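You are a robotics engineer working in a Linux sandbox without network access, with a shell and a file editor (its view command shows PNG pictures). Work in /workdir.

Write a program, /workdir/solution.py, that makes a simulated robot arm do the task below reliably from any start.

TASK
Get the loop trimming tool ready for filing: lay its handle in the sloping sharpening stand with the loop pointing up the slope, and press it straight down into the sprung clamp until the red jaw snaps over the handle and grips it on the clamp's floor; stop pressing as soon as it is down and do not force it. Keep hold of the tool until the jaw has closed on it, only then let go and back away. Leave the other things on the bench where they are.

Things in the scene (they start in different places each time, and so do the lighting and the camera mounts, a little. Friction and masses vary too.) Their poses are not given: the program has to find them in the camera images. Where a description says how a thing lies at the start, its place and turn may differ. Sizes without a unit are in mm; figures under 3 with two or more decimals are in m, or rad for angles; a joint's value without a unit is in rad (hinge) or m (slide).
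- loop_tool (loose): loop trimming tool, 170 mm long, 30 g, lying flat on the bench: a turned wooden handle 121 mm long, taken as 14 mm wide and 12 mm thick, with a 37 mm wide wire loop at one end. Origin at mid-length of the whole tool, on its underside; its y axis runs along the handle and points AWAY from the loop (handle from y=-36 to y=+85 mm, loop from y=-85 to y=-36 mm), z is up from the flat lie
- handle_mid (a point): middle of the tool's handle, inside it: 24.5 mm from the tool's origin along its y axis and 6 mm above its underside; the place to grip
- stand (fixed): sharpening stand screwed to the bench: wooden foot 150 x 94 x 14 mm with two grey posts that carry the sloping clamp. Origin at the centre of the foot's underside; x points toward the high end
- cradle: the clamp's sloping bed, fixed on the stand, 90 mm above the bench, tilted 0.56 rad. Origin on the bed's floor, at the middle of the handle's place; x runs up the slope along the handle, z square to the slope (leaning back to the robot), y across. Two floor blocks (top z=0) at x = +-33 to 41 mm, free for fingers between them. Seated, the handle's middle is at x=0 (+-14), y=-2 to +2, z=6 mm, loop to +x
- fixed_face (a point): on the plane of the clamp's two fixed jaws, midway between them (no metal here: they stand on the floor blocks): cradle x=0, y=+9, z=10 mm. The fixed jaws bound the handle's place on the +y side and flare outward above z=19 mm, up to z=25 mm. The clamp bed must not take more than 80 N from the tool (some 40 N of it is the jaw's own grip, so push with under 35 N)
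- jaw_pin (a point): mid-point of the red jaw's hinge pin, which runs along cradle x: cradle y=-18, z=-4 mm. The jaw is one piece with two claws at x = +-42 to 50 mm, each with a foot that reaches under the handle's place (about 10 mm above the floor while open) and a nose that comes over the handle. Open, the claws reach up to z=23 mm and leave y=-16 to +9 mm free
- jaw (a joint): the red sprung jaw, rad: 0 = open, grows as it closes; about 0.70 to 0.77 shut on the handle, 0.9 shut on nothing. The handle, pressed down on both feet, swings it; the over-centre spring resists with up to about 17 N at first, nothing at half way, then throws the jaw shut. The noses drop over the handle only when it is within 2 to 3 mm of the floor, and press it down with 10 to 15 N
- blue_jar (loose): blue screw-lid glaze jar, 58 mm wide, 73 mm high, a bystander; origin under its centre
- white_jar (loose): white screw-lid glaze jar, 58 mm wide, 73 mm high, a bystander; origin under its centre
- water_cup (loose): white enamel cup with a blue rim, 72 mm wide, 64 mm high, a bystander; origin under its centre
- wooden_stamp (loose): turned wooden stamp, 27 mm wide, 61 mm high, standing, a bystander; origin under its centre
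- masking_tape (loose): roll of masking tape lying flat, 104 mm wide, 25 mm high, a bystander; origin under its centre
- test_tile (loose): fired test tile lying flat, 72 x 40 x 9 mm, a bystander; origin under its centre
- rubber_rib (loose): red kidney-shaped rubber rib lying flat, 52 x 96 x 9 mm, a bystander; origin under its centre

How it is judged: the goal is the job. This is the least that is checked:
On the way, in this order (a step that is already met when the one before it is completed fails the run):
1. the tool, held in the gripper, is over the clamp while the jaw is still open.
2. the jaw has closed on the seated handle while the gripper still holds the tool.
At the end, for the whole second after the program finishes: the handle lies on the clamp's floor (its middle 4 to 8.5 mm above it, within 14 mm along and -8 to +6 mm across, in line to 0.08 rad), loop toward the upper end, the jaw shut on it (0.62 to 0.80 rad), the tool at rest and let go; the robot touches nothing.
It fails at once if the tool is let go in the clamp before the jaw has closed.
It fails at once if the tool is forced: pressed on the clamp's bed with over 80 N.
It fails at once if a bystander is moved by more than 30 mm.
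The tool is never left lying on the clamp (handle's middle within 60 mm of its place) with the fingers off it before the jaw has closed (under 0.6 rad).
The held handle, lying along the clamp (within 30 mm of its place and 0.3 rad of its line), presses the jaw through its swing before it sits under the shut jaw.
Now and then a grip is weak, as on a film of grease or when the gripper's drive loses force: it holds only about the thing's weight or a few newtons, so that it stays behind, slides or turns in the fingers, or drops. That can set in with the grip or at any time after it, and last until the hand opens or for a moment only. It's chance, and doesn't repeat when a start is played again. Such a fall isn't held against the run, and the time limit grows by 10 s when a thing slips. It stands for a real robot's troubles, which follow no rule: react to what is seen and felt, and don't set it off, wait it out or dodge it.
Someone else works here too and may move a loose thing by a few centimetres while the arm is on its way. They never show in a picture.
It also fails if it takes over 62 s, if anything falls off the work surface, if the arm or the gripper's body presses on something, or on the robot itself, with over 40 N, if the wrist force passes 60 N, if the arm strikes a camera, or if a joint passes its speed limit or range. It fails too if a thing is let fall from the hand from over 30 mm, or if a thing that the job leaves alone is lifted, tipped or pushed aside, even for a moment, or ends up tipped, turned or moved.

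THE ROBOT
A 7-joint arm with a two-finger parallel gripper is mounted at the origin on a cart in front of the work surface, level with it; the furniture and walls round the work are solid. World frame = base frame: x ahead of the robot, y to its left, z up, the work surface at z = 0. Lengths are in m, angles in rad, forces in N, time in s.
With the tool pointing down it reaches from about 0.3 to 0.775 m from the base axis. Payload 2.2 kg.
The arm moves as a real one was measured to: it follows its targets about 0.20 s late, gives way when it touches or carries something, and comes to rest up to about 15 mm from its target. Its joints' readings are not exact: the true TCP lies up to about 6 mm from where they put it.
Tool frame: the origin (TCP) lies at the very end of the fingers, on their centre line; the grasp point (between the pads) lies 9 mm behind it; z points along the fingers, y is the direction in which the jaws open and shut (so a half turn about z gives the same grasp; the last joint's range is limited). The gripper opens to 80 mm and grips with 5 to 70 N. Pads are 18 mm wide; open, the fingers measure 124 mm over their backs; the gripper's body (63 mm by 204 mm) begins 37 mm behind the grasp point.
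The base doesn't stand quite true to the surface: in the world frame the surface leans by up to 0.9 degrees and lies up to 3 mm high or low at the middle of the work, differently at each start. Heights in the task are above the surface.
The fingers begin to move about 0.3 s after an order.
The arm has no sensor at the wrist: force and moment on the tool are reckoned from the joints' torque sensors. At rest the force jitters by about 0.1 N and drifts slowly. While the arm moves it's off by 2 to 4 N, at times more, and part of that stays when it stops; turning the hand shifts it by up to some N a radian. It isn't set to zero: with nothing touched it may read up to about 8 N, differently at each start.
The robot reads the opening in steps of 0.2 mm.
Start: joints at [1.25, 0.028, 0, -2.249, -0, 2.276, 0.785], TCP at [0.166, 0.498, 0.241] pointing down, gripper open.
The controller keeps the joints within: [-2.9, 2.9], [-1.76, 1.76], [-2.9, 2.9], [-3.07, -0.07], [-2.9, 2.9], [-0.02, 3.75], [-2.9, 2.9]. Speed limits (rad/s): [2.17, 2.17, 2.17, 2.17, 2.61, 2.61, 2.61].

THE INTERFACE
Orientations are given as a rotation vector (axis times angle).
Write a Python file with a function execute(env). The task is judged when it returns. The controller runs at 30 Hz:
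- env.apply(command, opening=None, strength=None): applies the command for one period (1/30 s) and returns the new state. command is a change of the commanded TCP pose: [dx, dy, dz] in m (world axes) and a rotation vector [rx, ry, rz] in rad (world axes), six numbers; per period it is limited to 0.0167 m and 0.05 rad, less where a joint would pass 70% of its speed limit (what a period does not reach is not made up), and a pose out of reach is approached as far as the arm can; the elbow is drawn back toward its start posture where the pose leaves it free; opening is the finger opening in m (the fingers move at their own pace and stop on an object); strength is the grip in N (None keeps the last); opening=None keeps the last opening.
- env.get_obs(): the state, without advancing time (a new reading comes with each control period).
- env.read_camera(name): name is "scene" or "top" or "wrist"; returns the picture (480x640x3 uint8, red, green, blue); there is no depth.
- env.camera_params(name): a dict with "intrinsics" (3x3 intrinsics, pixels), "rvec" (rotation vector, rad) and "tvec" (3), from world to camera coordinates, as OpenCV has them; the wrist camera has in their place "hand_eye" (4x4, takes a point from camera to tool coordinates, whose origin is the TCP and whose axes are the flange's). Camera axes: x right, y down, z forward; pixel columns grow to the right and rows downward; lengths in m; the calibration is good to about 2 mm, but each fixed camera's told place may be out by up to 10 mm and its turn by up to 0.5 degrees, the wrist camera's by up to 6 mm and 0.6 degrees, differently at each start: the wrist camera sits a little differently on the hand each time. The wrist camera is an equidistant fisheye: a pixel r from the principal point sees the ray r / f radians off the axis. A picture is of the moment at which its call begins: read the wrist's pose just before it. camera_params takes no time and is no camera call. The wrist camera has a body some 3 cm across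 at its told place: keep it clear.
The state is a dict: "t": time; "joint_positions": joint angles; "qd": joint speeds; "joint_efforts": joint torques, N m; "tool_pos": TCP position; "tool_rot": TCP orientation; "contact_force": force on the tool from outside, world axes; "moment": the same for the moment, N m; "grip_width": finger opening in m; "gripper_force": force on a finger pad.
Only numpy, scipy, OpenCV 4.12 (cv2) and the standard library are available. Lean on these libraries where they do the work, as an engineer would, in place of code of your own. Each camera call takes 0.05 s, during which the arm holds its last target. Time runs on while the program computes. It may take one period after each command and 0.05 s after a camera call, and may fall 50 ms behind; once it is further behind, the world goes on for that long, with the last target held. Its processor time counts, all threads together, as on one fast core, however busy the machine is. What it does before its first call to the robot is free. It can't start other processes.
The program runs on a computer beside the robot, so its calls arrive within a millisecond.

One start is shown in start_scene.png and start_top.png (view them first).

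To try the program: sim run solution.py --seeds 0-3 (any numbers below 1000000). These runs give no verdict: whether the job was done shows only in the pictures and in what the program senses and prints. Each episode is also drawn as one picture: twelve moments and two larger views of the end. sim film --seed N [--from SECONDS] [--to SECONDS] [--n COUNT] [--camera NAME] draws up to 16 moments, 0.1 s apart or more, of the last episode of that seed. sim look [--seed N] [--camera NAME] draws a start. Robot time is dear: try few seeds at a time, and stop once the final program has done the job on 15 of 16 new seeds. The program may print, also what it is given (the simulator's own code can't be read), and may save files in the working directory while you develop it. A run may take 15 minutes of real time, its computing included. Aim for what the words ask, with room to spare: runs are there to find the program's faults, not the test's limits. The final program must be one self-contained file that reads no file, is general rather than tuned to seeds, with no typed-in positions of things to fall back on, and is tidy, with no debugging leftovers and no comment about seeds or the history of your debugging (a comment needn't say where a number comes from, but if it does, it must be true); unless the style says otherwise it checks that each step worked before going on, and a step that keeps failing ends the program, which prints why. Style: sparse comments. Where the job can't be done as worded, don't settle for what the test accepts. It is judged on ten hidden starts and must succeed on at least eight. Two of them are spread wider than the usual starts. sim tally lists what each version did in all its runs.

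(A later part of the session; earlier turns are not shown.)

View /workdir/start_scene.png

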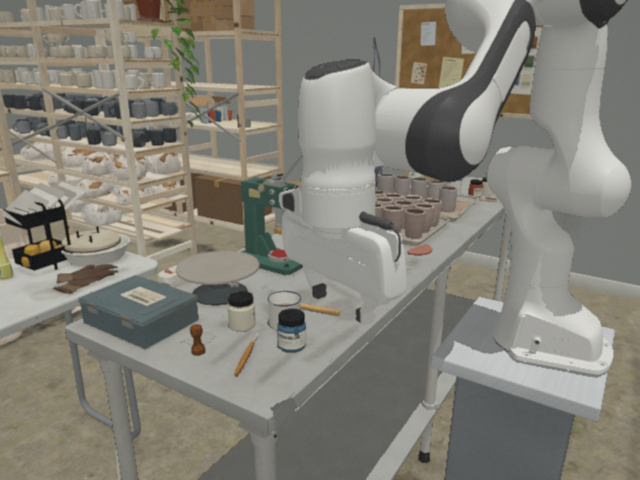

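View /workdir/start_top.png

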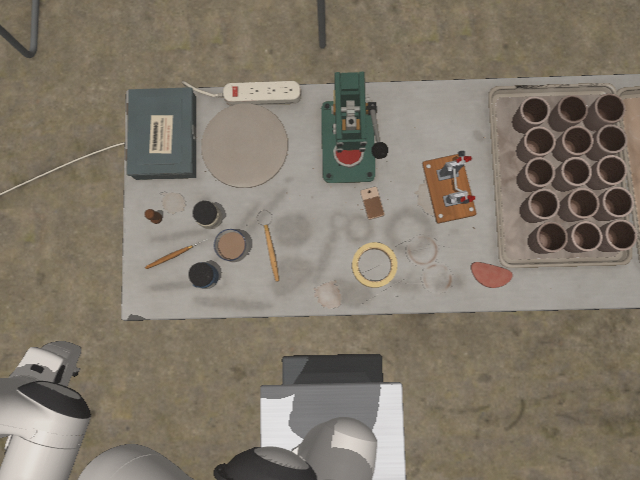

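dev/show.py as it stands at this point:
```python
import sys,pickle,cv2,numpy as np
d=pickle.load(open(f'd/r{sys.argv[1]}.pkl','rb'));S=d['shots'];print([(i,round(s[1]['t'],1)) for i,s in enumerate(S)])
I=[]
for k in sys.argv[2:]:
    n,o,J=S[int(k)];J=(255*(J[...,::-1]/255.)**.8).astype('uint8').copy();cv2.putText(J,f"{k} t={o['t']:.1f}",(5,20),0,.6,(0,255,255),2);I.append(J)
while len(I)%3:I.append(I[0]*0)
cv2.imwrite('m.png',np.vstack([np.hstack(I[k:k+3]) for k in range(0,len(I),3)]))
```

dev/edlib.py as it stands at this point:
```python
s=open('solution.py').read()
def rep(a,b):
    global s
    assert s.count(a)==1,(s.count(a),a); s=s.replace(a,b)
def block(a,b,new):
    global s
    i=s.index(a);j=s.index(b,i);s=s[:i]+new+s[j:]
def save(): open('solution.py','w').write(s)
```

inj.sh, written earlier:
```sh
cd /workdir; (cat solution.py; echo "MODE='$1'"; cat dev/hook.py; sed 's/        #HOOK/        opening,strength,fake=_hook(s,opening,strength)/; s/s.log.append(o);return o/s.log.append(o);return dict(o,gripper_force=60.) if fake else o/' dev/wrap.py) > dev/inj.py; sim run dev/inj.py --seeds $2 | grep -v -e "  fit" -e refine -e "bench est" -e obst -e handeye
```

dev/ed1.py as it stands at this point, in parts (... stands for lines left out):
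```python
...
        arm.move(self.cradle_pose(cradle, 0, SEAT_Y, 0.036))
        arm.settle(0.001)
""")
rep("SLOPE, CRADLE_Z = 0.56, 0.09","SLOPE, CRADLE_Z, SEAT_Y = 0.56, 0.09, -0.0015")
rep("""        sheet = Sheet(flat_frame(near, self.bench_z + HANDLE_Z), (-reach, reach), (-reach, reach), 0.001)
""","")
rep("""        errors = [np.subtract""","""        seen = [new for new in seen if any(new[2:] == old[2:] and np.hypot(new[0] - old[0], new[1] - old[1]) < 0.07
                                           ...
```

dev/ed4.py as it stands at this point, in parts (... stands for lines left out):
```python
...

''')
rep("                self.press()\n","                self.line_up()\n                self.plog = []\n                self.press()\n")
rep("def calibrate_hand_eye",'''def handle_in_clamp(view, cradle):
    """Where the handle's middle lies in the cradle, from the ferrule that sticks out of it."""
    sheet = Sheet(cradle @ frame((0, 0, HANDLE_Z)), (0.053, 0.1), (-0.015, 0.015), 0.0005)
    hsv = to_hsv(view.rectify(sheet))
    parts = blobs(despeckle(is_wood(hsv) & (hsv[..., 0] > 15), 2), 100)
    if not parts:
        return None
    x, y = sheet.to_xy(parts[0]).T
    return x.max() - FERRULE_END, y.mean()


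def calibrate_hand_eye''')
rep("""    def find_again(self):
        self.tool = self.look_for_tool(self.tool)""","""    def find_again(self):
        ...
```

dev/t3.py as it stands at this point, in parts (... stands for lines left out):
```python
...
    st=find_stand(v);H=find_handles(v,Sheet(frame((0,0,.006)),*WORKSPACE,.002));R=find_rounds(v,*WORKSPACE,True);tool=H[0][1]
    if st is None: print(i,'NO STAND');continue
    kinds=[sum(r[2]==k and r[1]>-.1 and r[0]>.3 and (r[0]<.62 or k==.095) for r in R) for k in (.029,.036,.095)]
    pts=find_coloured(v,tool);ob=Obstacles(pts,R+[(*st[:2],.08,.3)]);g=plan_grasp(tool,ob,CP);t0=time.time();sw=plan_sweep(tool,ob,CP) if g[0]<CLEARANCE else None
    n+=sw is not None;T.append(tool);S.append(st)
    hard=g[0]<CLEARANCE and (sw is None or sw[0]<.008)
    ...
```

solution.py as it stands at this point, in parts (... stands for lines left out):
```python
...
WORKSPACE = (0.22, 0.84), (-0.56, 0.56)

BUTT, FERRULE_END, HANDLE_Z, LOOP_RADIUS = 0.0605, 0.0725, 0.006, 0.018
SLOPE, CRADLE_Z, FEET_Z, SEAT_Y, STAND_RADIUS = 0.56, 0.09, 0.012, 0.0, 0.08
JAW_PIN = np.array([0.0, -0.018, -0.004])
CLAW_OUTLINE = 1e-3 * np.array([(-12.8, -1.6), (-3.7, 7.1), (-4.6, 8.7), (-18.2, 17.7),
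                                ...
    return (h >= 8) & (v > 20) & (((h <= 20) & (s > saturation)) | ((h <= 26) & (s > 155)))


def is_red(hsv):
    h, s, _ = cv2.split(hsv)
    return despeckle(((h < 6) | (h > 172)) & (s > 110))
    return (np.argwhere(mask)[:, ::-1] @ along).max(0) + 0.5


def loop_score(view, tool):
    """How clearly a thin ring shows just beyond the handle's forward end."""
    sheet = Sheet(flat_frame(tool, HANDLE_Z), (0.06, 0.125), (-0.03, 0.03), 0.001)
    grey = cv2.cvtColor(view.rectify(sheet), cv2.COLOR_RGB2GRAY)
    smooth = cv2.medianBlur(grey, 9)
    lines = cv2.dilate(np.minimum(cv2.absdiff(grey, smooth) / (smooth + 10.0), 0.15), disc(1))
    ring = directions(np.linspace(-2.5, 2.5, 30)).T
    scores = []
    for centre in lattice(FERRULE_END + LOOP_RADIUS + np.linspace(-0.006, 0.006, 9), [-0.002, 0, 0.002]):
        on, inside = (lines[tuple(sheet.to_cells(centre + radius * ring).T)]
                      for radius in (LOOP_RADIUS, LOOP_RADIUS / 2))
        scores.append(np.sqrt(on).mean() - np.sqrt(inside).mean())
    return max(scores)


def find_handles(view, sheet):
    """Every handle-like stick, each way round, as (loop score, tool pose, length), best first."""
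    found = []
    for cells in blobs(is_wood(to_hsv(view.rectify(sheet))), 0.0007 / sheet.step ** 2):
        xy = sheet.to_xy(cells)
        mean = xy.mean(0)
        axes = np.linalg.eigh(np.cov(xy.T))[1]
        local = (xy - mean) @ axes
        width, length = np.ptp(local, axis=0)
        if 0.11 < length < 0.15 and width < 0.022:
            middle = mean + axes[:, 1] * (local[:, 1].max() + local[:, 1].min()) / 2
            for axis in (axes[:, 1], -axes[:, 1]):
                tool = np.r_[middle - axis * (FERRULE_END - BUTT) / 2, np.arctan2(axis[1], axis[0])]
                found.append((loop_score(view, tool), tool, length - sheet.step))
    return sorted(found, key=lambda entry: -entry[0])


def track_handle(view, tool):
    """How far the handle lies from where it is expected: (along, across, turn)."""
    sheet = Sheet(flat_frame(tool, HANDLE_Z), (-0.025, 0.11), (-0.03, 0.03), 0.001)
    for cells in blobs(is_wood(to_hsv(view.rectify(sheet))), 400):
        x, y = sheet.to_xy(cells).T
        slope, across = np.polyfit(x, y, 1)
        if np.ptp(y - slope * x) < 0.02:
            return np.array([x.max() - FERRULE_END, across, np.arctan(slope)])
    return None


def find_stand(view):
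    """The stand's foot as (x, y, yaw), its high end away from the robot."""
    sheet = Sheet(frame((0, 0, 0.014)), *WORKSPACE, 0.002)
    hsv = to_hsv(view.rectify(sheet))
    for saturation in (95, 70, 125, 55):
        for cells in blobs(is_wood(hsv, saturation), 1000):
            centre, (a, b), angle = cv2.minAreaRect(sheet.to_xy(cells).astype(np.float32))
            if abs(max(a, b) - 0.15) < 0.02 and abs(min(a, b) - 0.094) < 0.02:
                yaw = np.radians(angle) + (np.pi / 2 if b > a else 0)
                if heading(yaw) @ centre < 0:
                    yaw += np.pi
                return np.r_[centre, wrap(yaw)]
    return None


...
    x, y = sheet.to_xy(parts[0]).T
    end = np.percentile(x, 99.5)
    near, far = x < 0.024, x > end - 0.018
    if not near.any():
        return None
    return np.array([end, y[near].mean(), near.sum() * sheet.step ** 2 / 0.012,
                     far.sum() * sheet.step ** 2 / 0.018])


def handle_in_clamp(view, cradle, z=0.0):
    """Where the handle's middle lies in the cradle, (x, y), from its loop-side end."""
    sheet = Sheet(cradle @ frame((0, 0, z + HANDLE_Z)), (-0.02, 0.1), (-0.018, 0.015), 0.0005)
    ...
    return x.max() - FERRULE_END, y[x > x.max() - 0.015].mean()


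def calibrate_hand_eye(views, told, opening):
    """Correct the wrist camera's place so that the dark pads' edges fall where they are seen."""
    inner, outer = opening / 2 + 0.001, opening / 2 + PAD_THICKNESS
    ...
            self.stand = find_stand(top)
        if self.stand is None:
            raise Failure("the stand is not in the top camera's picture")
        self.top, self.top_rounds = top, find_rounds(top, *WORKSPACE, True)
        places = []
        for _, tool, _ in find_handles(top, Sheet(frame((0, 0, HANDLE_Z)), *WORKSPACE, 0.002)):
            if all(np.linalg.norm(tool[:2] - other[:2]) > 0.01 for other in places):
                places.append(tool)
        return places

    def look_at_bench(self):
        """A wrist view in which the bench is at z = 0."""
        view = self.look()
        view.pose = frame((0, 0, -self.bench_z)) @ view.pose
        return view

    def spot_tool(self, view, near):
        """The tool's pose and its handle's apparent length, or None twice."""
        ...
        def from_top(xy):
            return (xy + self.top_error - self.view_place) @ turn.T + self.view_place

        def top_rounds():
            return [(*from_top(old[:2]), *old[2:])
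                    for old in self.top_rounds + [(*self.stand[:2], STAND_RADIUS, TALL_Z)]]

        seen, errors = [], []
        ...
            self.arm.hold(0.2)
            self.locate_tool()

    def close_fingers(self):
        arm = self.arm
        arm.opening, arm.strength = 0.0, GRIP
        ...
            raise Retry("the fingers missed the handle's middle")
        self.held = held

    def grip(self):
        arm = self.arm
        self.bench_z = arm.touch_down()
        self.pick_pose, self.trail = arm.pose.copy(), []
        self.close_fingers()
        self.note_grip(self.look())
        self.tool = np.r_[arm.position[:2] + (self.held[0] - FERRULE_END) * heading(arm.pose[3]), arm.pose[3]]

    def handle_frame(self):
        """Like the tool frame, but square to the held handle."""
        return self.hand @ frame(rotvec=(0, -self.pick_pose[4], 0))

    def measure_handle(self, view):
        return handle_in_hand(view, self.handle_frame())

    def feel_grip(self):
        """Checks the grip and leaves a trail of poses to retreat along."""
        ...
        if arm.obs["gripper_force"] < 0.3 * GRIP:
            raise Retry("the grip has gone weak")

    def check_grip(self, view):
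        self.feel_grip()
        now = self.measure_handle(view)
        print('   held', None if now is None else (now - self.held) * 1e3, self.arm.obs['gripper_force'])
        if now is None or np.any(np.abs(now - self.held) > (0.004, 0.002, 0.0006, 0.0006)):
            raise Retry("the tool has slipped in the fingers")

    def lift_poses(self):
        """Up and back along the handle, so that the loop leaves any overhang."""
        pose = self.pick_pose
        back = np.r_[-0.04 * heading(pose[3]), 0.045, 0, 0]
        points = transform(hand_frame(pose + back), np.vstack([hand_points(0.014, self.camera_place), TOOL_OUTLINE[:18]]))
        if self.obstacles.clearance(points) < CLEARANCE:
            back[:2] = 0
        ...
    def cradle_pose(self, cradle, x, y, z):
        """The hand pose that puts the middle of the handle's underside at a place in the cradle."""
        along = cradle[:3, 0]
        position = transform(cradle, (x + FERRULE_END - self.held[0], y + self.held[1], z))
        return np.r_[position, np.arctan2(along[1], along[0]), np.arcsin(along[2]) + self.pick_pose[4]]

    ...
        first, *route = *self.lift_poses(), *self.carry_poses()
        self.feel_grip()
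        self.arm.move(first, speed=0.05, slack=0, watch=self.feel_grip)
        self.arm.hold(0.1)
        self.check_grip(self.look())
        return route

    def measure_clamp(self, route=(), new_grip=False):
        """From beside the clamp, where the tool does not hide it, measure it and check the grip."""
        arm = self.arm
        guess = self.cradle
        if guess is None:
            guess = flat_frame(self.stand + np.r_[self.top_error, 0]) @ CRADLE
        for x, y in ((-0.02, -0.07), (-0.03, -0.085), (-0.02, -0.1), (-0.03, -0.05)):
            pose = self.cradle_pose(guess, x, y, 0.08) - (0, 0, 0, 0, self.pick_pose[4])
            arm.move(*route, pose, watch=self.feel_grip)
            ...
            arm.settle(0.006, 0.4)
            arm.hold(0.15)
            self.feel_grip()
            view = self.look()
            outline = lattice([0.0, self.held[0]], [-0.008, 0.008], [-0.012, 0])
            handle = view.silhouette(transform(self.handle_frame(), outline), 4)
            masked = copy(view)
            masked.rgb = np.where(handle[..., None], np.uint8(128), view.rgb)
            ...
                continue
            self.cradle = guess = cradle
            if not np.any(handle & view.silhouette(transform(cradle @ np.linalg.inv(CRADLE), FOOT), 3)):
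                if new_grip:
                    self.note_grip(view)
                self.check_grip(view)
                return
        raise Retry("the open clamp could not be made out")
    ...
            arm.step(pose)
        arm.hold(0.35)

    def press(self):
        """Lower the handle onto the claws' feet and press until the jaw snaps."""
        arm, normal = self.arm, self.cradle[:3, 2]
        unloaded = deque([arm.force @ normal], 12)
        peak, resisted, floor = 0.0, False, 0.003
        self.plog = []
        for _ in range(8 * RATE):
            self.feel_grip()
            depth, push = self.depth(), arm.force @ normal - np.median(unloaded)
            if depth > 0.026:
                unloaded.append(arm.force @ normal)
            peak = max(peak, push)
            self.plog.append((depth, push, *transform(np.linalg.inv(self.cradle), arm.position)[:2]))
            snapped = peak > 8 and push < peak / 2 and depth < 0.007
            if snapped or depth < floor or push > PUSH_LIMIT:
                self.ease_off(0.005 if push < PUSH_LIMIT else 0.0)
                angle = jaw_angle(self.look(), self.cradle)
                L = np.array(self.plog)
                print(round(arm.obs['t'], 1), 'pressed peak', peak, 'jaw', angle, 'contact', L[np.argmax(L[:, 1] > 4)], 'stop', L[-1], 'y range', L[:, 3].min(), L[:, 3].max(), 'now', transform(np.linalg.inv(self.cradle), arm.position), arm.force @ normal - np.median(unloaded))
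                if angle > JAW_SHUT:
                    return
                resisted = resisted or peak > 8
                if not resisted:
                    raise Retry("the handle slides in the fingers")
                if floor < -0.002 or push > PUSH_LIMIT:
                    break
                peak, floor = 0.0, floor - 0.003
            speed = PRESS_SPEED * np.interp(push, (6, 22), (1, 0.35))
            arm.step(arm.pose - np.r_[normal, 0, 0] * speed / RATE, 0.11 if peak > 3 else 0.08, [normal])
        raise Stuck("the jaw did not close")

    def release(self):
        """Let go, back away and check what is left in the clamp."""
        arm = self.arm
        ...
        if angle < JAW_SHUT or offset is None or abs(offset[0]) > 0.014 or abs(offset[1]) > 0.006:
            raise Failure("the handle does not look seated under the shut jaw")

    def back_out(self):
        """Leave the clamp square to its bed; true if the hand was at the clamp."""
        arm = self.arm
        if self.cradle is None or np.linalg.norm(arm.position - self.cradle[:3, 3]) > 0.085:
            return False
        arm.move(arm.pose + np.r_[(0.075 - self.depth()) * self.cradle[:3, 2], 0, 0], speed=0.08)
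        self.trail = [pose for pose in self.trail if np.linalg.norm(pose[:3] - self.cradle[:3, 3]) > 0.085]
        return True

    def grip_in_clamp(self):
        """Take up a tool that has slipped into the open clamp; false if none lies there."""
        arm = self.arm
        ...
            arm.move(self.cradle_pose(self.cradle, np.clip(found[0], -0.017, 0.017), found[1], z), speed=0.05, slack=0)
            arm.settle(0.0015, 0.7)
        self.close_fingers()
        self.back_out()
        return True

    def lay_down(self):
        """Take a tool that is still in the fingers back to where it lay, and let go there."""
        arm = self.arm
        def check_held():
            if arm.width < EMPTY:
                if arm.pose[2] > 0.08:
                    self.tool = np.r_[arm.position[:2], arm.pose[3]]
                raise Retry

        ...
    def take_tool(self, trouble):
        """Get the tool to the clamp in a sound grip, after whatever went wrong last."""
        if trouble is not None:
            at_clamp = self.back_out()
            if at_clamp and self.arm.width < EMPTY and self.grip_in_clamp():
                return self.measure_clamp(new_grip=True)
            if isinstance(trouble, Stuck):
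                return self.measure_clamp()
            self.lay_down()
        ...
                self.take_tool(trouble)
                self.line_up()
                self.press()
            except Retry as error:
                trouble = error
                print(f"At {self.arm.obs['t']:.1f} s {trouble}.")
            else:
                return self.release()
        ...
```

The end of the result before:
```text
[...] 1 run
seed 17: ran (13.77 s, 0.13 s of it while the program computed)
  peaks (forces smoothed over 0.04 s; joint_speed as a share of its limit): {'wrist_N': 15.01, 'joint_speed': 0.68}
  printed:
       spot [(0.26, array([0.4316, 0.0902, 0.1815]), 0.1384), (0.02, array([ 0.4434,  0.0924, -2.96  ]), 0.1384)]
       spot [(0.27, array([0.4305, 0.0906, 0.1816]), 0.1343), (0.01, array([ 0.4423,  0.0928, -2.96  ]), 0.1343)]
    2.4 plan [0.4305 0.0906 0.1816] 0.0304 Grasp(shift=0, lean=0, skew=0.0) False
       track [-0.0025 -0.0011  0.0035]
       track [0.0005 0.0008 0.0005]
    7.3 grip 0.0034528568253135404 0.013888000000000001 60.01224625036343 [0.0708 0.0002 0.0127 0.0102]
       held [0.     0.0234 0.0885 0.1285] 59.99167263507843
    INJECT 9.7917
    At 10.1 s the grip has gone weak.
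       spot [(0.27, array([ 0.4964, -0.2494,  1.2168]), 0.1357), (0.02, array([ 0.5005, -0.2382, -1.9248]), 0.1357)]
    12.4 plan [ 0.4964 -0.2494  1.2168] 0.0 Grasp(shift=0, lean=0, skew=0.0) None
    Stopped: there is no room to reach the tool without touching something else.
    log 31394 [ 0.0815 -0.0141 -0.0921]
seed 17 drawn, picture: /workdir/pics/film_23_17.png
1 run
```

```bash
cd /workdir; python3 dev/show.py 56303 10 11 12; cp m.png a.png; python3 dev/show.py 31394 -2 -1 0; cp m.png b.png; python3 dev/show.py 10056 -8 -5 -1; python3 -c "
import cv2,numpy as np
cv2.imwrite('m.png',np.vstack([cv2.imread(f) for f in ('a.png','b.png','m.png')]))"; sim film --seed 14 --from 16.2 --to 19.5 --n 12 --camera wrist
```

View /workdir/m.png

View /workdir/pics/film_22_14.png

```text
[(0, 0.0), (1, 0.1), (2, 2.4), (3, 2.5), (4, 2.5), (5, 4.1), (6, 5.4), (7, 7.4), (8, 8.6), (9, 12.2), (10, 13.4), (11, 19.1), (12, 27.3), (13, 28.7), (14, 30.7), (15, 32.9), (16, 35.9)]
[(0, 0.0), (1, 0.1), (2, 2.4), (3, 2.5), (4, 2.5), (5, 4.2), (6, 5.3), (7, 7.3), (8, 8.4), (9, 12.4)]
[(0, 0.0), (1, 0.1), (2, 2.6), (3, 2.7), (4, 2.7), (5, 4.3), (6, 5.6), (7, 7.6), (8, 8.7), (9, 12.2), (10, 13.1), (11, 14.6), (12, 18.5), (13, 19.8), (14, 20.9), (15, 23.7), (16, 31.9), (17, 33.3), (18, 35.2), (19, 36.3), (20, 39.8), (21, 41.3), (22, 45.9), (23, 48.5)]
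picture: /workdir/pics/part_4_14.png
```

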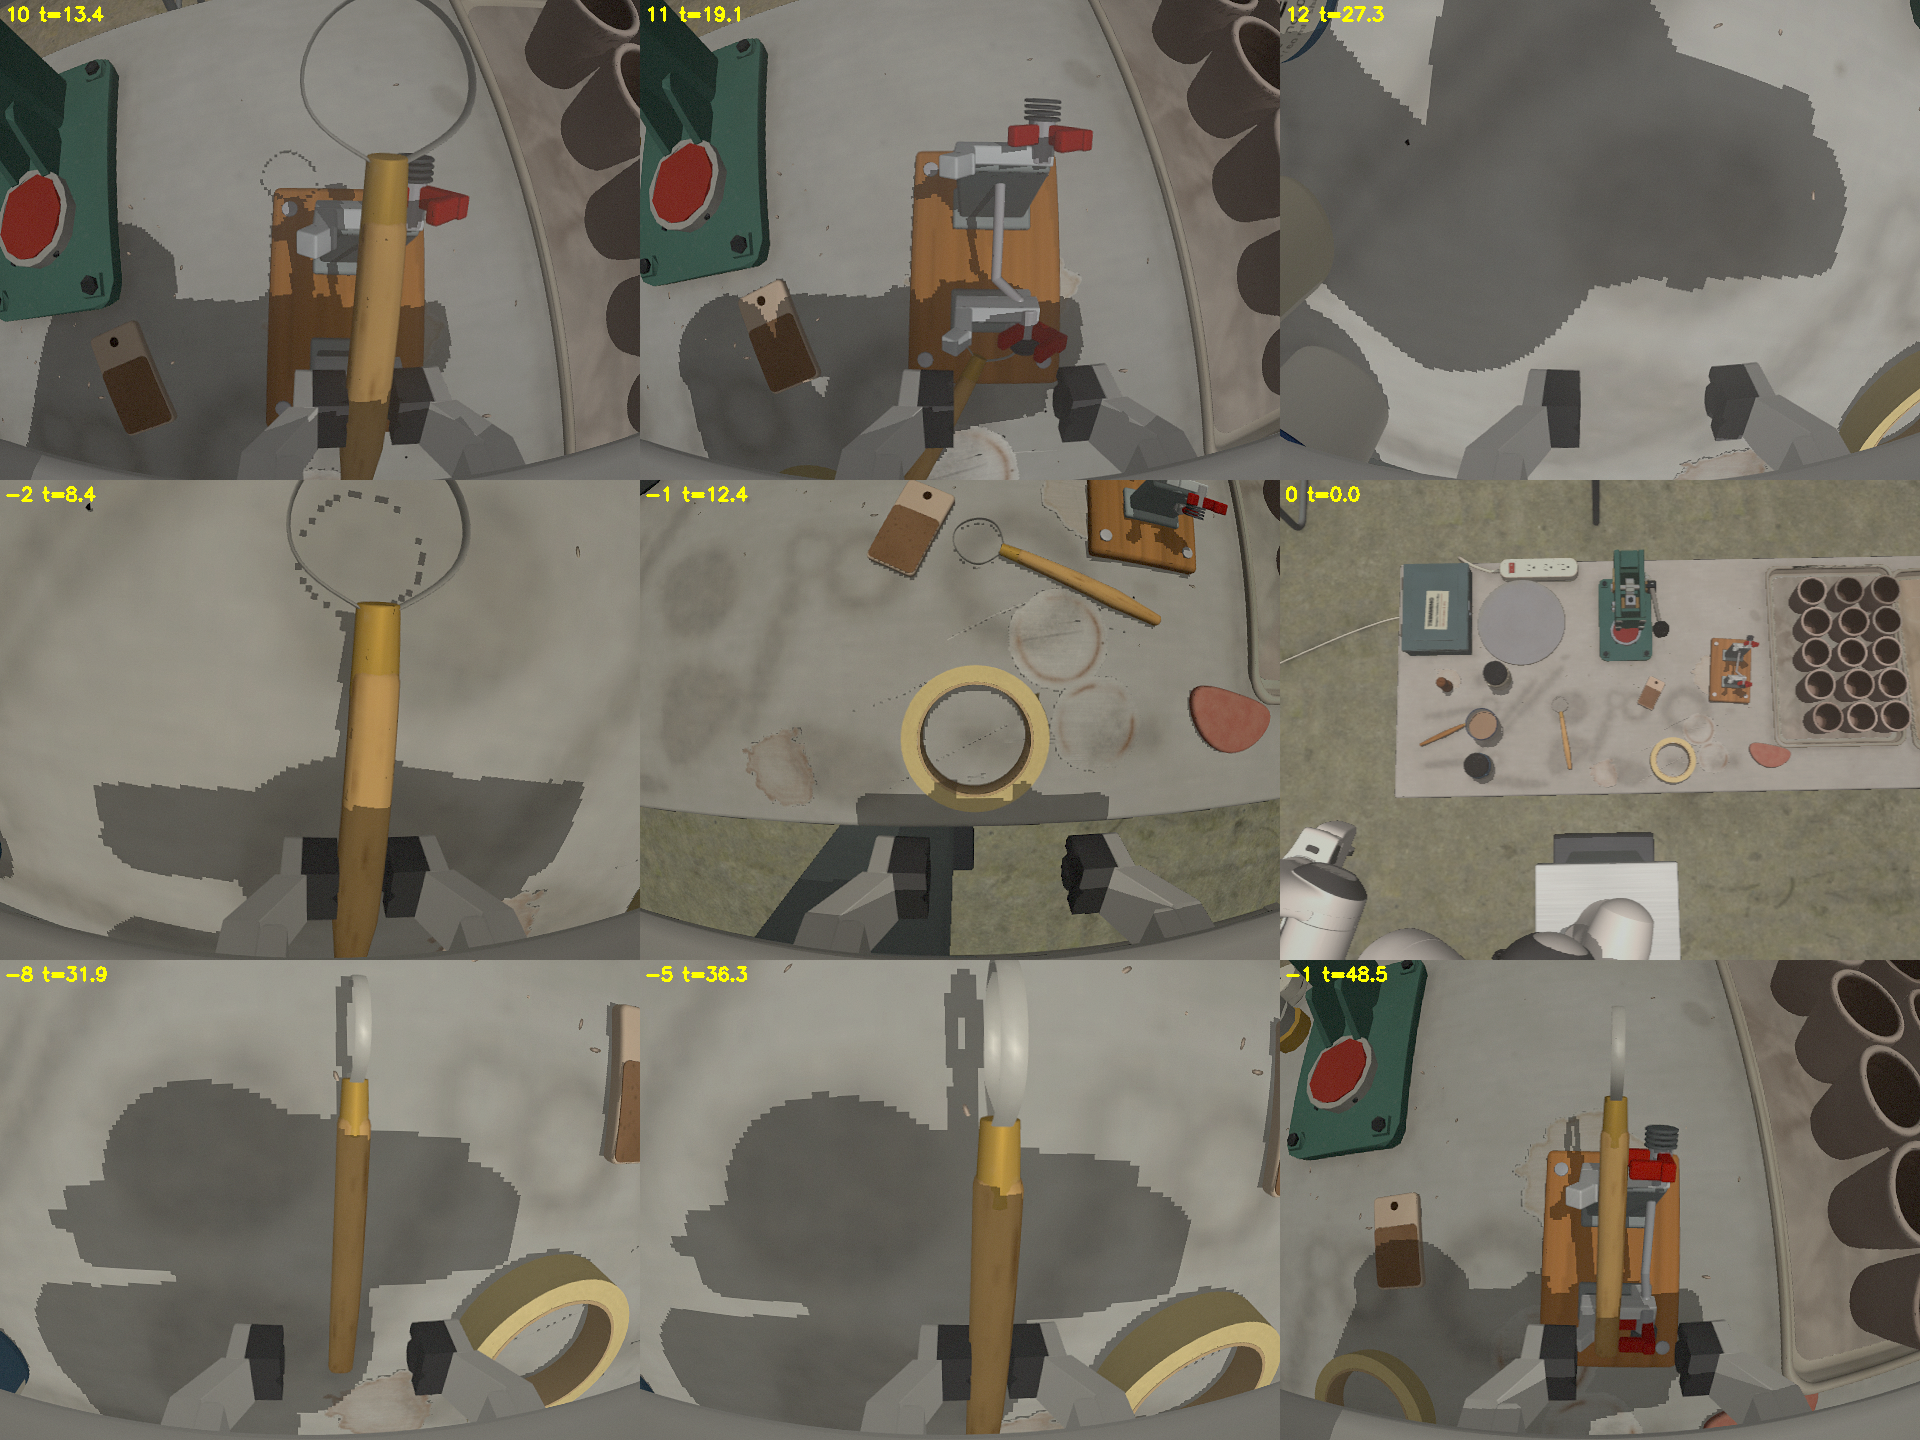

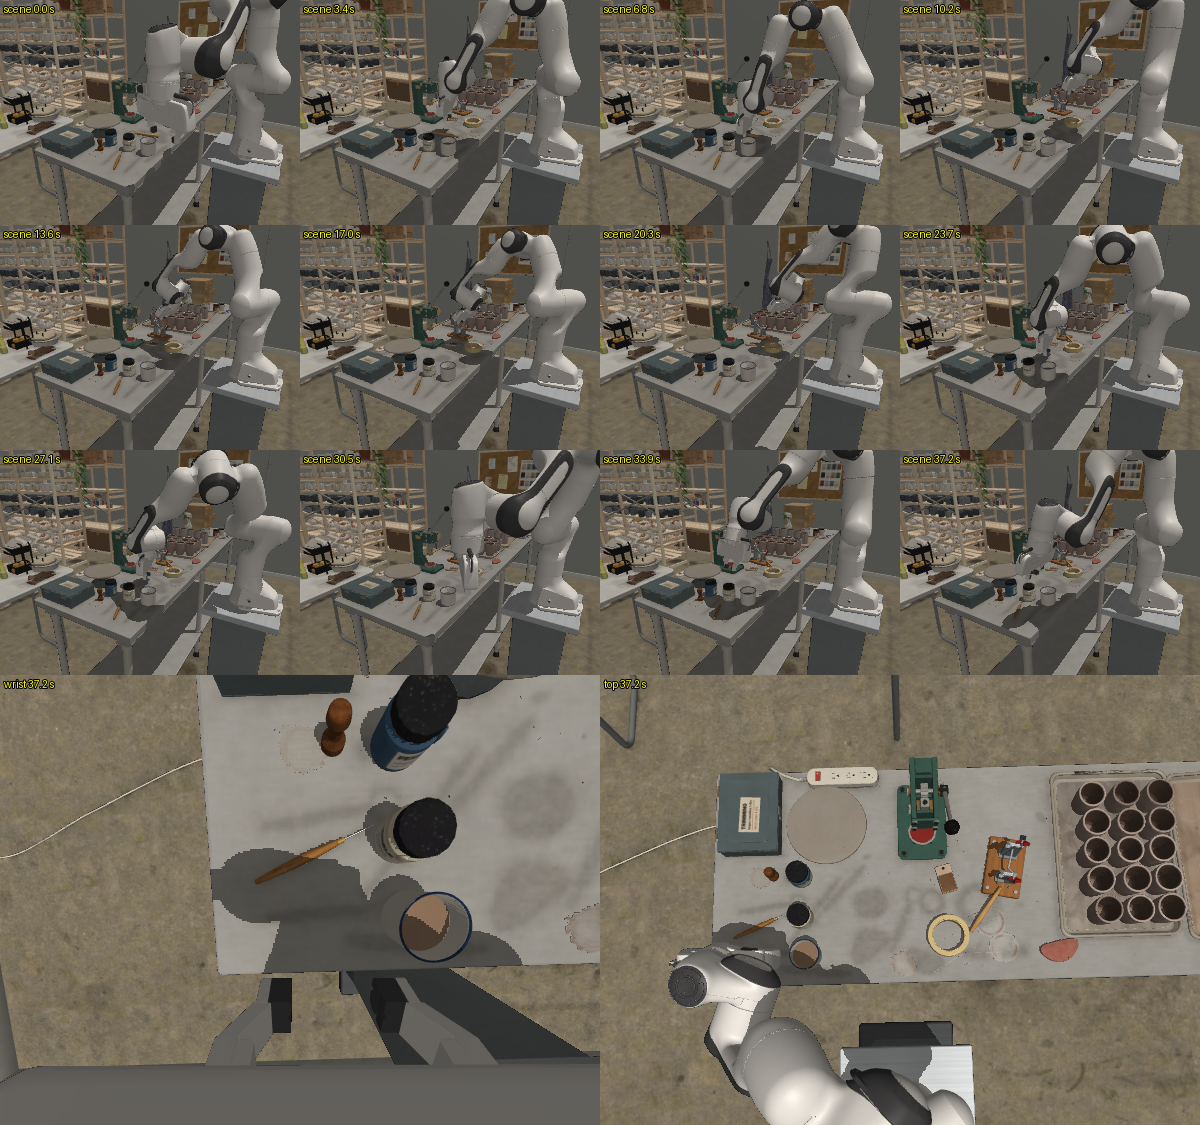

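```bash
cd /workdir; cat > dev/ed11.py <<'E'
from edlib import *
block("    def grip_in_clamp","    def lay_down","")
rep("""            at_clamp = self.back_out()
            if at_clamp and self.arm.width < EMPTY and self.grip_in_clamp():
                return self.measure_clamp(new_grip=True)
""","""            self.back_out()
""")
block("    def back_out","    def lay_down",'''    def back_out(self):
        """If the hand is at the clamp, leave it square to its bed."""
        arm = self.arm
        if self.cradle is not None and np.linalg.norm(arm.position - self.cradle[:3, 3]) < 0.06:
            arm.move(arm.pose + np.r_[(0.075 - self.depth()) * self.cradle[:3, 2], 0, 0], speed=0.08)
            self.trail = [pose for pose in self.trail if np.linalg.norm(pose[:3] - self.cradle[:3, 3]) > 0.085]

''')
rep("self.tool = np.r_[arm.position[:2], arm.pose[3]]","self.tool = np.r_[min(arm.position[0], CARRY_REACH), arm.position[1], arm.pose[3]]")
rep("SLOPE, CRADLE_Z, FEET_Z, SEAT_Y, STAND_RADIUS = 0.56, 0.09, 0.012, 0.0, 0.08","""SLOPE, CRADLE_Z = 0.56, 0.09
STAND_POSTS = [(x, y, 0.022, z) for x, z in ((-0.04, 0.095), (0.03, 0.145)) for y in (-0.022, -0.004, 0.012)]""")
import edlib; edlib.s=edlib.s.replace("SEAT_Y","0")
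rep("""        def top_rounds():
            return [(*from_top(old[:2]), *old[2:])
                    for old in self.top_rounds + [(*self.stand[:2], STAND_RADIUS, TALL_Z)]]
""","""        def top_rounds():
            return [(*from_top(old[:2]), *old[2:]) for old in self.top_rounds]
""")
rep("""        self.top, self.top_rounds = top, find_rounds(top, *WORKSPACE, True)
""","""        posts = [(*transform(flat_frame(self.stand), (x, y, 0))[:2], radius, z) for x, y, radius, z in STAND_POSTS]
        self.top, self.top_rounds = top, find_rounds(top, *WORKSPACE, True) + posts
""")
rep("def is_red(hsv):",'''def handle_masks(hsv):
    """Wood, and then only the yellower wood that tells the handle from the stand's foot."""
    wood = is_wood(hsv)
    yield wood
    yellower = cv2.medianBlur(hsv[..., 0], 3) > 15
    yield despeckle(wood & yellower)


def is_red(hsv):''')
block("def loop_score","def find_stand",'''def loop_score(view, tool):
    """How clearly a thin ring shows just beyond the handle's forward end."""
    sheet = Sheet(flat_frame(tool, HANDLE_Z), (0.06, 0.125), (-0.03, 0.03), 0.001)
    grey = cv2.cvtColor(view.rectify(sheet), cv2.COLOR_RGB2GRAY)
    smooth = cv2.medianBlur(grey, 9)
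    lines = cv2.dilate(np.minimum(cv2.absdiff(grey, smooth) / (smooth + 10.0), 0.15), disc(1))
    ring = directions(np.linspace(-2.5, 2.5, 30)).T
    scores = []
    for centre in lattice(FERRULE_END + LOOP_RADIUS + np.linspace(-0.006, 0.006, 9), [-0.002, 0, 0.002]):
        on, inside = (lines[tuple(sheet.to_cells(centre + radius * ring).T)]
                      for radius in (LOOP_RADIUS, LOOP_RADIUS / 2))
        scores.append(np.sqrt(on).mean() - np.sqrt(inside).mean())
    return max(scores)


def ferrule_score(view, tool):
    """How much yellower the forward end is than the butt."""
    sheet = Sheet(flat_frame(tool, HANDLE_Z), (0.004 - BUTT, FERRULE_END - 0.004), (-0.002, 0.0021), 0.001)
    hue = to_hsv(view.rectify(sheet))[..., 0]
    return 0.025 * np.clip(np.median(hue[-9:]) - np.median(hue[:9]), -3, 3)


def find_handles(view, sheet):
    """Every handle-like stick, each way round, as (score, tool pose, length), best first."""
    found = []
    for mask in handle_masks(to_hsv(view.rectify(sheet))):
        for cells in blobs(mask, 0.0007 / sheet.step ** 2):
            xy = sheet.to_xy(cells)
            mean = xy.mean(0)
            axes = np.linalg.eigh(np.cov(xy.T))[1]
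            local = (xy - mean) @ axes
            width, length = np.ptp(local, axis=0)
            known = any(np.linalg.norm(mean - tool[:2]) < 0.02 for _, tool, _ in found)
            if known or not (0.11 < length < 0.155 and width < 0.022):
                continue
            middle = mean + axes[:, 1] * (local[:, 1].max() + local[:, 1].min()) / 2
            for axis in (axes[:, 1], -axes[:, 1]):
                tool = np.r_[middle - axis * (FERRULE_END - BUTT) / 2, np.arctan2(axis[1], axis[0])]
                score = loop_score(view, tool) + (ferrule_score(view, tool) if length > 0.126 else 0)
                found.append((score, tool, length - sheet.step))
    return sorted(found, key=lambda entry: -entry[0])


def track_handle(view, tool):
    """How far the handle lies from where it is expected: (along, across, turn)."""
    sheet = Sheet(flat_frame(tool, HANDLE_Z), (-0.025, 0.11), (-0.03, 0.03), 0.001)
    for mask in handle_masks(to_hsv(view.rectify(sheet))):
        for cells in blobs(mask, 400):
            x, y = sheet.to_xy(cells).T
            slope, across = np.polyfit(x, y, 1)
            if np.ptp(y - slope * x) < 0.02 and np.ptp(x) > 0.035:
                return np.array([x.max() - FERRULE_END, across, np.arctan(slope)])
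    return None


''')
rep("if all(np.linalg.norm(tool[:2] - other[:2]) > 0.01 for","if all(np.linalg.norm(tool[:2] - other[:2]) > 0.02 for")
rep("""    if not near.any():
        return None""","""    if not near.any() or np.ptp(y) > 0.02:
        return None""")
block("def handle_in_clamp","def calibrate_hand_eye",'''def handle_in_clamp(view, cradle):
    """Where the handle's middle lies in the cradle, (x, y), from the end that sticks out of it."""
    sheet = Sheet(cradle @ frame((0, 0, HANDLE_Z)), (0.053, 0.1), (-0.015, 0.015), 0.0005)
    hsv = to_hsv(view.rectify(sheet))
    parts = blobs(despeckle(is_wood(hsv) & (hsv[..., 0] > 15), 4), 100)
    if not parts:
        return None
    x, y = sheet.to_xy(parts[0]).T
    return x.max() - FERRULE_END, y.mean()


''')
block("    def close_fingers","    def handle_frame",'''    def grip(self):
        arm = self.arm
        self.bench_z = arm.touch_down()
        self.pick_pose, self.trail = arm.pose.copy(), []
        arm.opening, arm.strength = 0.0, GRIP
        arm.wait_for_fingers()
        if not EMPTY < arm.width < 0.016:
            raise Retry("the fingers did not close on the handle")
        self.tool[2] = arm.pose[3]
        self.held = self.measure_handle(self.look())
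        print(round(self.arm.obs['t'], 1), 'grip', self.bench_z, self.arm.width, self.arm.obs['gripper_force'], self.held)
        if self.held is not None:
            self.tool[:2] = arm.position[:2] + (self.held[0] - FERRULE_END) * heading(arm.pose[3])

''')
block("    def check_grip","    def lift_poses",'''    def check_grip(self, view):
        """Compare the handle's place in the fingers with the first clear sight of it."""
        now = self.measure_handle(view)
        if self.held is None:
            self.held = now
        print('   held', None if now is None else (now - self.held) * 1e3, self.arm.obs['gripper_force'])
        if now is None or np.any(np.abs(now - self.held) > (0.004, 0.002, 0.0006, 0.0005)):
            raise Retry("the tool has slipped in the fingers")
        if abs(now[0] - FERRULE_END) > 0.016:
            raise Retry("the fingers have missed the handle's middle")

''')
rep("""        self.arm.hold(0.1)
        self.check_grip(self.look())
        return route""","""        view = self.look()
        if self.held is not None and self.measure_handle(view) is not None:
            self.check_grip(view)
        return route""")
rep("def measure_clamp(self, route=(), new_grip=False):","def measure_clamp(self, route=()):")
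rep("""                if new_grip:
                    self.note_grip(view)
""","")
rep("""        position = transform(cradle, (x + FERRULE_END - self.held[0], y + self.held[1], z))""","""        end, aside = (FERRULE_END, 0) if self.held is None else self.held[:2]
        position = transform(cradle, (x + FERRULE_END - end, y + aside, z))""")
rep("lattice([0.0, self.held[0]], [-0.008","lattice([0.0, FERRULE_END + 0.01], [-0.008")
rep("((-0.02, -0.07), (-0.03, -0.085), (-0.02, -0.1),","((-0.02, -0.076), (-0.03, -0.088), (-0.02, -0.105),")
block("    def press(self)","    def release",'''    def press(self):
        """Lower the handle onto the claws' feet and press until the jaw snaps."""
        arm, normal = self.arm, self.cradle[:3, 2]
        unloaded = deque([arm.force @ normal], 12)
        peak = 0.0
        self.plog = []
        for _ in range(8 * RATE):
            self.feel_grip()
            depth, push = self.depth(), arm.force @ normal - np.median(unloaded)
            if depth > 0.026:
                unloaded.append(arm.force @ normal)
            peak = max(peak, push)
            self.plog.append((depth, push, *transform(np.linalg.inv(self.cradle), arm.position)[:2]))
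            snapping = depth < 0.006 and peak > 8 and push < peak / 2
            sliding = depth < 0.006 and peak < 14 and not snapping
            if snapping or sliding or depth < 0.002 or push > PUSH_LIMIT:
                break
            speed = PRESS_SPEED * np.interp(push, (6, 22), (1, 0.35))
            arm.step(arm.pose - np.r_[normal, 0, 0] * speed / RATE, 0.11 if peak > 3 else 0.08, [normal])
        self.ease_off(0.005 if snapping else 0.0)
        angle = jaw_angle(self.look(), self.cradle)
        L = np.array(self.plog)
        print(round(arm.obs['t'], 1), 'pressed peak', peak, 'jaw', angle, 'contact', L[np.argmax(L[:, 1] > 4)], 'stop', L[-1], 'y range', L[:, 3].min(), L[:, 3].max(), 'now', transform(np.linalg.inv(self.cradle), arm.position), arm.force @ normal - np.median(unloaded))
        if angle < JAW_SHUT:
            raise Retry("the handle slides in the fingers") if sliding else Stuck("the jaw did not close")

''')
rep("""            except Retry as error:
                trouble = error
""","""            except Retry as error:
                trouble = error
""")
save()
E
PYTHONPATH=dev python3 dev/ed11.py
cat > dev/fk.py <<'E'
import numpy as np,pickle,glob
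np.set_printoptions(precision=2,suppress=True,linewidth=170)
DH=[(0,.333,0),(0,0,-1),(0,.316,1),(.0825,0,1),(-.0825,.384,-1),(0,0,1),(.088,0,1)]
def fk(q):
    T=np.eye(4);o=[]
    for (a,d,al),t in zip(DH,q):
        al*=np.pi/2;c,s,C,S=np.cos(t),np.sin(t),np.cos(al),np.sin(al)
        T=T@np.array([[c,-s,0,a],[s*C,c*C,-S,-S*d],[s*S,c*S,C,C*d],[0,0,0,1]]);o.append(T)
    return o
import cv2
d=pickle.load(open('d/p1.pkl','rb'));P=lambda n:d['p'][n]['intrinsics']@np.c_[cv2.Rodrigues(d['p'][n]['rvec'])[0],d['p'][n]['tvec']]
X=cv2.triangulatePoints(P('scene'),P('top'),np.array([294.,120]),np.array([388.5,160]));B=(X[:3]/X[3]).ravel();print(B*100)
for f in sorted(glob.glob('d/r*.pkl')):
    L=pickle.load(open(f,'rb'))['log'];Q=np.array([l['joint_positions'] for l in L]);m=(9,0)
    for l in L[::3]:
        T=fk(l['joint_positions']);pts=[(T[6]@[0,0,z,1],.05) for z in(-.07,0,.05,.1)]+[(T[4]@[0,y,z,1],.06) for y,z in((0,0),(.07,0),(.07,-.1),(0,-.2))]
        k=min(np.linalg.norm(p[:3]-B)-r-.018 for p,r in pts);m=min(m,(k,l['t']))
    print(f,'ball',np.round(m,3),'q4min %.2f q6max %.2f'%(Q[:,3].min(),Q[:,5].max()),abs(Q).max(0))
E
python3 dev/fk.py; sed -i 's/R+\[(\*st\[:2\],.08,.3)\]/R/' dev/t3.py; python3 dev/t3.py;  bash dev/inj.sh grease 10; bash dev/inj.sh clamp 14; bash dev/inj.sh carry 17
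```

```text
[ 59.08 -10.33  36.77]
d/r10056.pkl ball [ 0.07 45.82] q4min -2.94 q6max 3.03 [1.25 0.46 0.41 2.94 1.49 3.03 1.17]
d/r2341.pkl ball [ 0.11 10.38] q4min -2.77 q6max 3.41 [1.76 0.55 2.18 2.77 0.46 3.41 1.63]
d/r23872.pkl ball [ 0.05 11.26] q4min -2.66 q6max 3.04 [1.25 0.52 0.35 2.66 1.46 3.04 1.53]
d/r31394.pkl ball [0.13 9.86] q4min -3.02 q6max 2.99 [1.25 0.44 0.56 3.02 0.57 2.99 1.15]
d/r32670.pkl ball [ 0.04 19.58] q4min -2.77 q6max 3.03 [1.25 0.52 0.83 2.77 1.25 3.03 1.37]
d/r39004.pkl ball [ 0.16 16.81] q4min -2.86 q6max 3.24 [1.43 0.79 2.01 2.86 0.43 3.24 1.78]
d/r45862.pkl ball [ 0.01 12.56] q4min -2.74 q6max 2.98 [1.25 0.63 0.56 2.74 1.6  2.98 1.75]
d/r51180.pkl ball [ 0.   12.68] q4min -2.78 q6max 3.26 [1.25 0.59 0.39 2.78 1.21 3.26 1.6 ]
d/r52054.pkl ball [ 0.1  16.62] q4min -2.74 q6max 3.02 [1.25 0.57 0.31 2.74 1.38 3.02 1.33]
d/r56303.pkl ball [ 0.01 14.97] q4min -2.88 q6max 3.27 [2.48 0.79 2.44 2.88 1.34 3.27 1.98]
d/r74742.pkl ball [ 0.04 12.5 ] q4min -2.75 q6max 3.63 [1.58 0.76 2.13 2.75 1.1  3.63 1.77]
d/r84231.pkl ball [ 0.13 10.39] q4min -2.89 q6max 3.18 [1.25 0.46 0.52 2.89 1.51 3.18 1.44]
d/r86308.pkl ball [ 0.12 37.56] q4min -2.94 q6max 3.26 [2.06 0.84 2.55 2.94 0.32 3.26 0.99]
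d/r88294.pkl ball [ 0.08 38.62] q4min -2.63 q6max 3.00 [1.25 0.55 0.4  2.63 1.36 3.   1.43]
d/r96461.pkl ball [ 0.11 23.52] q4min -2.80 q6max 3.47 [1.84 0.55 2.19 2.8  1.55 3.47 1.95]
27 HARD [ 0.547  0.205 -0.133] [ 0.122  0.013  0.002 -0.061] [2, 1, 1] 0.0 Grasp(shift=0, lean=0, skew=0.0) None 0.01
32 HARD [0.465 0.206 0.181] [ 0.299  0.009 -0.002 -0.073] [2, 1, 1] 0.004 Grasp(shift=0.008, lean=0, skew=-0.3) None 0.0
52 HARD [ 0.465  0.182 -0.39 ] [ 0.118  0.02  -0.046 -0.048] [2, 1, 1] 0.008 Grasp(shift=0.008, lean=0, skew=0.15) None 0.01
sweeps 14 [ 0.406 -0.019 -0.537] [0.553 0.226 0.624] [ 0.451 -0.318 -0.298] [ 0.638 -0.151  0.294]
seed 10: ran (43.92 s, 0.08 s of it while the program computed)
  peaks (forces smoothed over 0.04 s; joint_speed as a share of its limit): {'wrist_N': 24.46, 'joint_speed': 0.69}
  printed:
       spot [(0.36, array([0.465 , 0.0335, 0.0363]), 0.1372), (-0.03, array([ 0.477 ,  0.0339, -3.1053]), 0.1372)]
       spot [(0.36, array([0.464 , 0.0336, 0.0366]), 0.1352), (-0.03, array([ 0.476 ,  0.0341, -3.105 ]), 0.1352)]
    2.6 plan [0.464  0.0336 0.0366] 0.02 Grasp(shift=0, lean=0, skew=0.0) False
       track [-0.0015 -0.0032  0.0013]
       track [-0.0005  0.0004 -0.0013]
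    7.6 grip 0.0034002388576057294 0.013888000000000001 60.109488741671555 [ 0.0703 -0.0001  0.0124  0.0101]
       held [ 0.      0.0236 -0.0052  0.0069] 59.99780237674713
    12.1 cradle [ 0.5209 -0.2661  0.09  ] (array([ 0.5152, -0.2757,  0.0902]), array([-0.049 , -0.5492, -0.0256]))
       held [ 0.     -0.0176  0.0781 -0.1563] 59.99788999557495
    INJECT 15.5
    17.0 pressed peak 9.0952210247942 jaw 0.05000000000000002 contact [ 0.0068  5.0101  0.0028 -0.0003] stop [ 0.0058  8.8305  0.0031 -0.0007] y range -0.001007308937103657 0.0003515265874748097 now [ 0.0032 -0.0005  0.0049] 6.771153881878406
    At 17.0 s the handle slides in the fingers.
    24.4 plan [0.4619 0.0304 0.038 ] 0.02 Grasp(shift=0, lean=0, skew=0.0) False
       track [ 0.0005 -0.0005 -0.002 ]
       track [-0.0005  0.0002 -0.0007]
    29.4 grip 0.0034888398574998147 0.013888000000000001 59.99663472175598 [ 0.07   -0.0001  0.0123  0.01  ]
       held [-0.25    0.      0.      0.1319] 59.99649167060852
    33.9 cradle [ 0.5183 -0.2761  0.0921] (array([ 0.515 , -0.276 ,  0.0899]), array([-0.0497, -0.5489, -0.0274]))
       held [-0.0963 -0.0155  0.0729 -0.0069] 59.99627709388733
    40.0 pressed peak 19.4533667445992 jaw 0.7500000000000001 contact [ 0.0109  4.5972  0.0027 -0.0008] stop [0.0048 7.109  0.0034 0.0015] y range -0.0009081965839744521 0.0015326161256031534 now [0.0034 0.0002 0.0001] 3.120091198784526
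    final jaw 0.7000000000000001 (0.0015000000000000013, 0.0006190184049079764)
    Done: the jaw is shut on the handle.
    log 10056 [ 0.0815 -0.0141 -0.0921]
seed 10 drawn, picture: /workdir/pics/film_24_10.png
1 run
seed 14: ran (21.46 s, 0.09 s of it while the program computed)
  peaks (forces smoothed over 0.04 s; joint_speed as a share of its limit): {'wrist_N': 13.82, 'joint_speed': 0.69}
  printed:
       spot [(0.34, array([0.4769, 0.0939, 0.2245]), 0.1368), (-0.05, array([ 0.4886,  0.0966, -2.9171]), 0.1368)]
       spot [(0.35, array([0.4762, 0.0942, 0.2241]), 0.1346), (-0.04, array([ 0.4879,  0.0968, -2.9175]), 0.1346)]
    2.4 plan [0.4762 0.0942 0.2241] 0.0292 Grasp(shift=0, lean=0, skew=0.0) False
       track [-0.0025 -0.0023  0.0005]
       track [-0.0005  0.0005  0.0004]
    7.4 grip 0.0014115124380094293 0.013888000000000001 59.98123526573181 [ 0.0703 -0.0001  0.0127  0.0102]
       held [ 0.     -0.0261 -0.0208 -0.0104] 59.9791556596756
    12.1 cradle [ 0.5934 -0.2589  0.09  ] (array([ 0.5846, -0.2626,  0.0935]), array([-0.1485, -0.573 , -0.0392]))
       held [-0.25    0.0181  0.0885 -0.1042] 59.98022496700287
    INJECT 16.4417
    At 16.8 s the grip has gone weak.
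       spot [(0.17, array([ 0.4736, -0.2068, -0.5419]), 0.1371), (-0.06, array([ 0.4838, -0.213 ,  2.5997]), 0.1371)]
    20.1 plan [ 0.4736 -0.2068 -0.5419] 0.0 Grasp(shift=0, lean=0, skew=0.0) None
    Stopped: there is no room to reach the tool without touching something else.
    log 56303 [ 0.0815 -0.0141 -0.0921]
seed 14 drawn, picture: /workdir/pics/film_25_14.png
1 run
seed 17: ran (21.33 s, 0.15 s of it while the program computed)
  peaks (forces smoothed over 0.04 s; joint_speed as a share of its limit): {'wrist_N': 15.02, 'joint_speed': 0.68}
  printed:
       spot [(0.34, array([0.4316, 0.0902, 0.1814]), 0.1384), (-0.06, array([ 0.4434,  0.0924, -2.9602]), 0.1384)]
       spot [(0.35, array([0.4305, 0.0906, 0.1813]), 0.1343), (-0.06, array([ 0.4423,  0.0928, -2.9603]), 0.1343)]
    2.4 plan [0.4305 0.0906 0.1813] 0.0304 Grasp(shift=0, lean=0, skew=0.0) False
       track [-0.0025 -0.0011  0.0039]
       track [ 0.0005  0.0008 -0.0005]
    7.3 grip 0.0034523458518159553 0.013888000000000001 60.01247078343978 [0.0708 0.0002 0.0127 0.0102]
       held [0.     0.0078 0.099  0.0625] 59.99187469482422
    INJECT 9.7
    At 10.0 s the grip has gone weak.
       spot [(-0.03, array([ 0.5053, -0.2515,  1.2915]), 0.1353), (-0.06, array([ 0.5086, -0.2399, -1.8501]), 0.1353)]
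       spot [(0.01, array([0.4543, 0.3696, 2.0247]), 0.1198), (-0.02, array([ 0.4491,  0.3804, -1.1169]), 0.1198)]
       spot [(0.03, array([ 0.4986, -0.2548,  1.284 ]), 0.1326), (-0.07, array([ 0.502 , -0.2433, -1.8576]), 0.1326)]
    Stopped: the loop tool is not to be seen lying free on the bench.
    log 31394 [ 0.0815 -0.0141 -0.0921]
seed 17 drawn, picture: /workdir/pics/film_26_17.png
1 run
```

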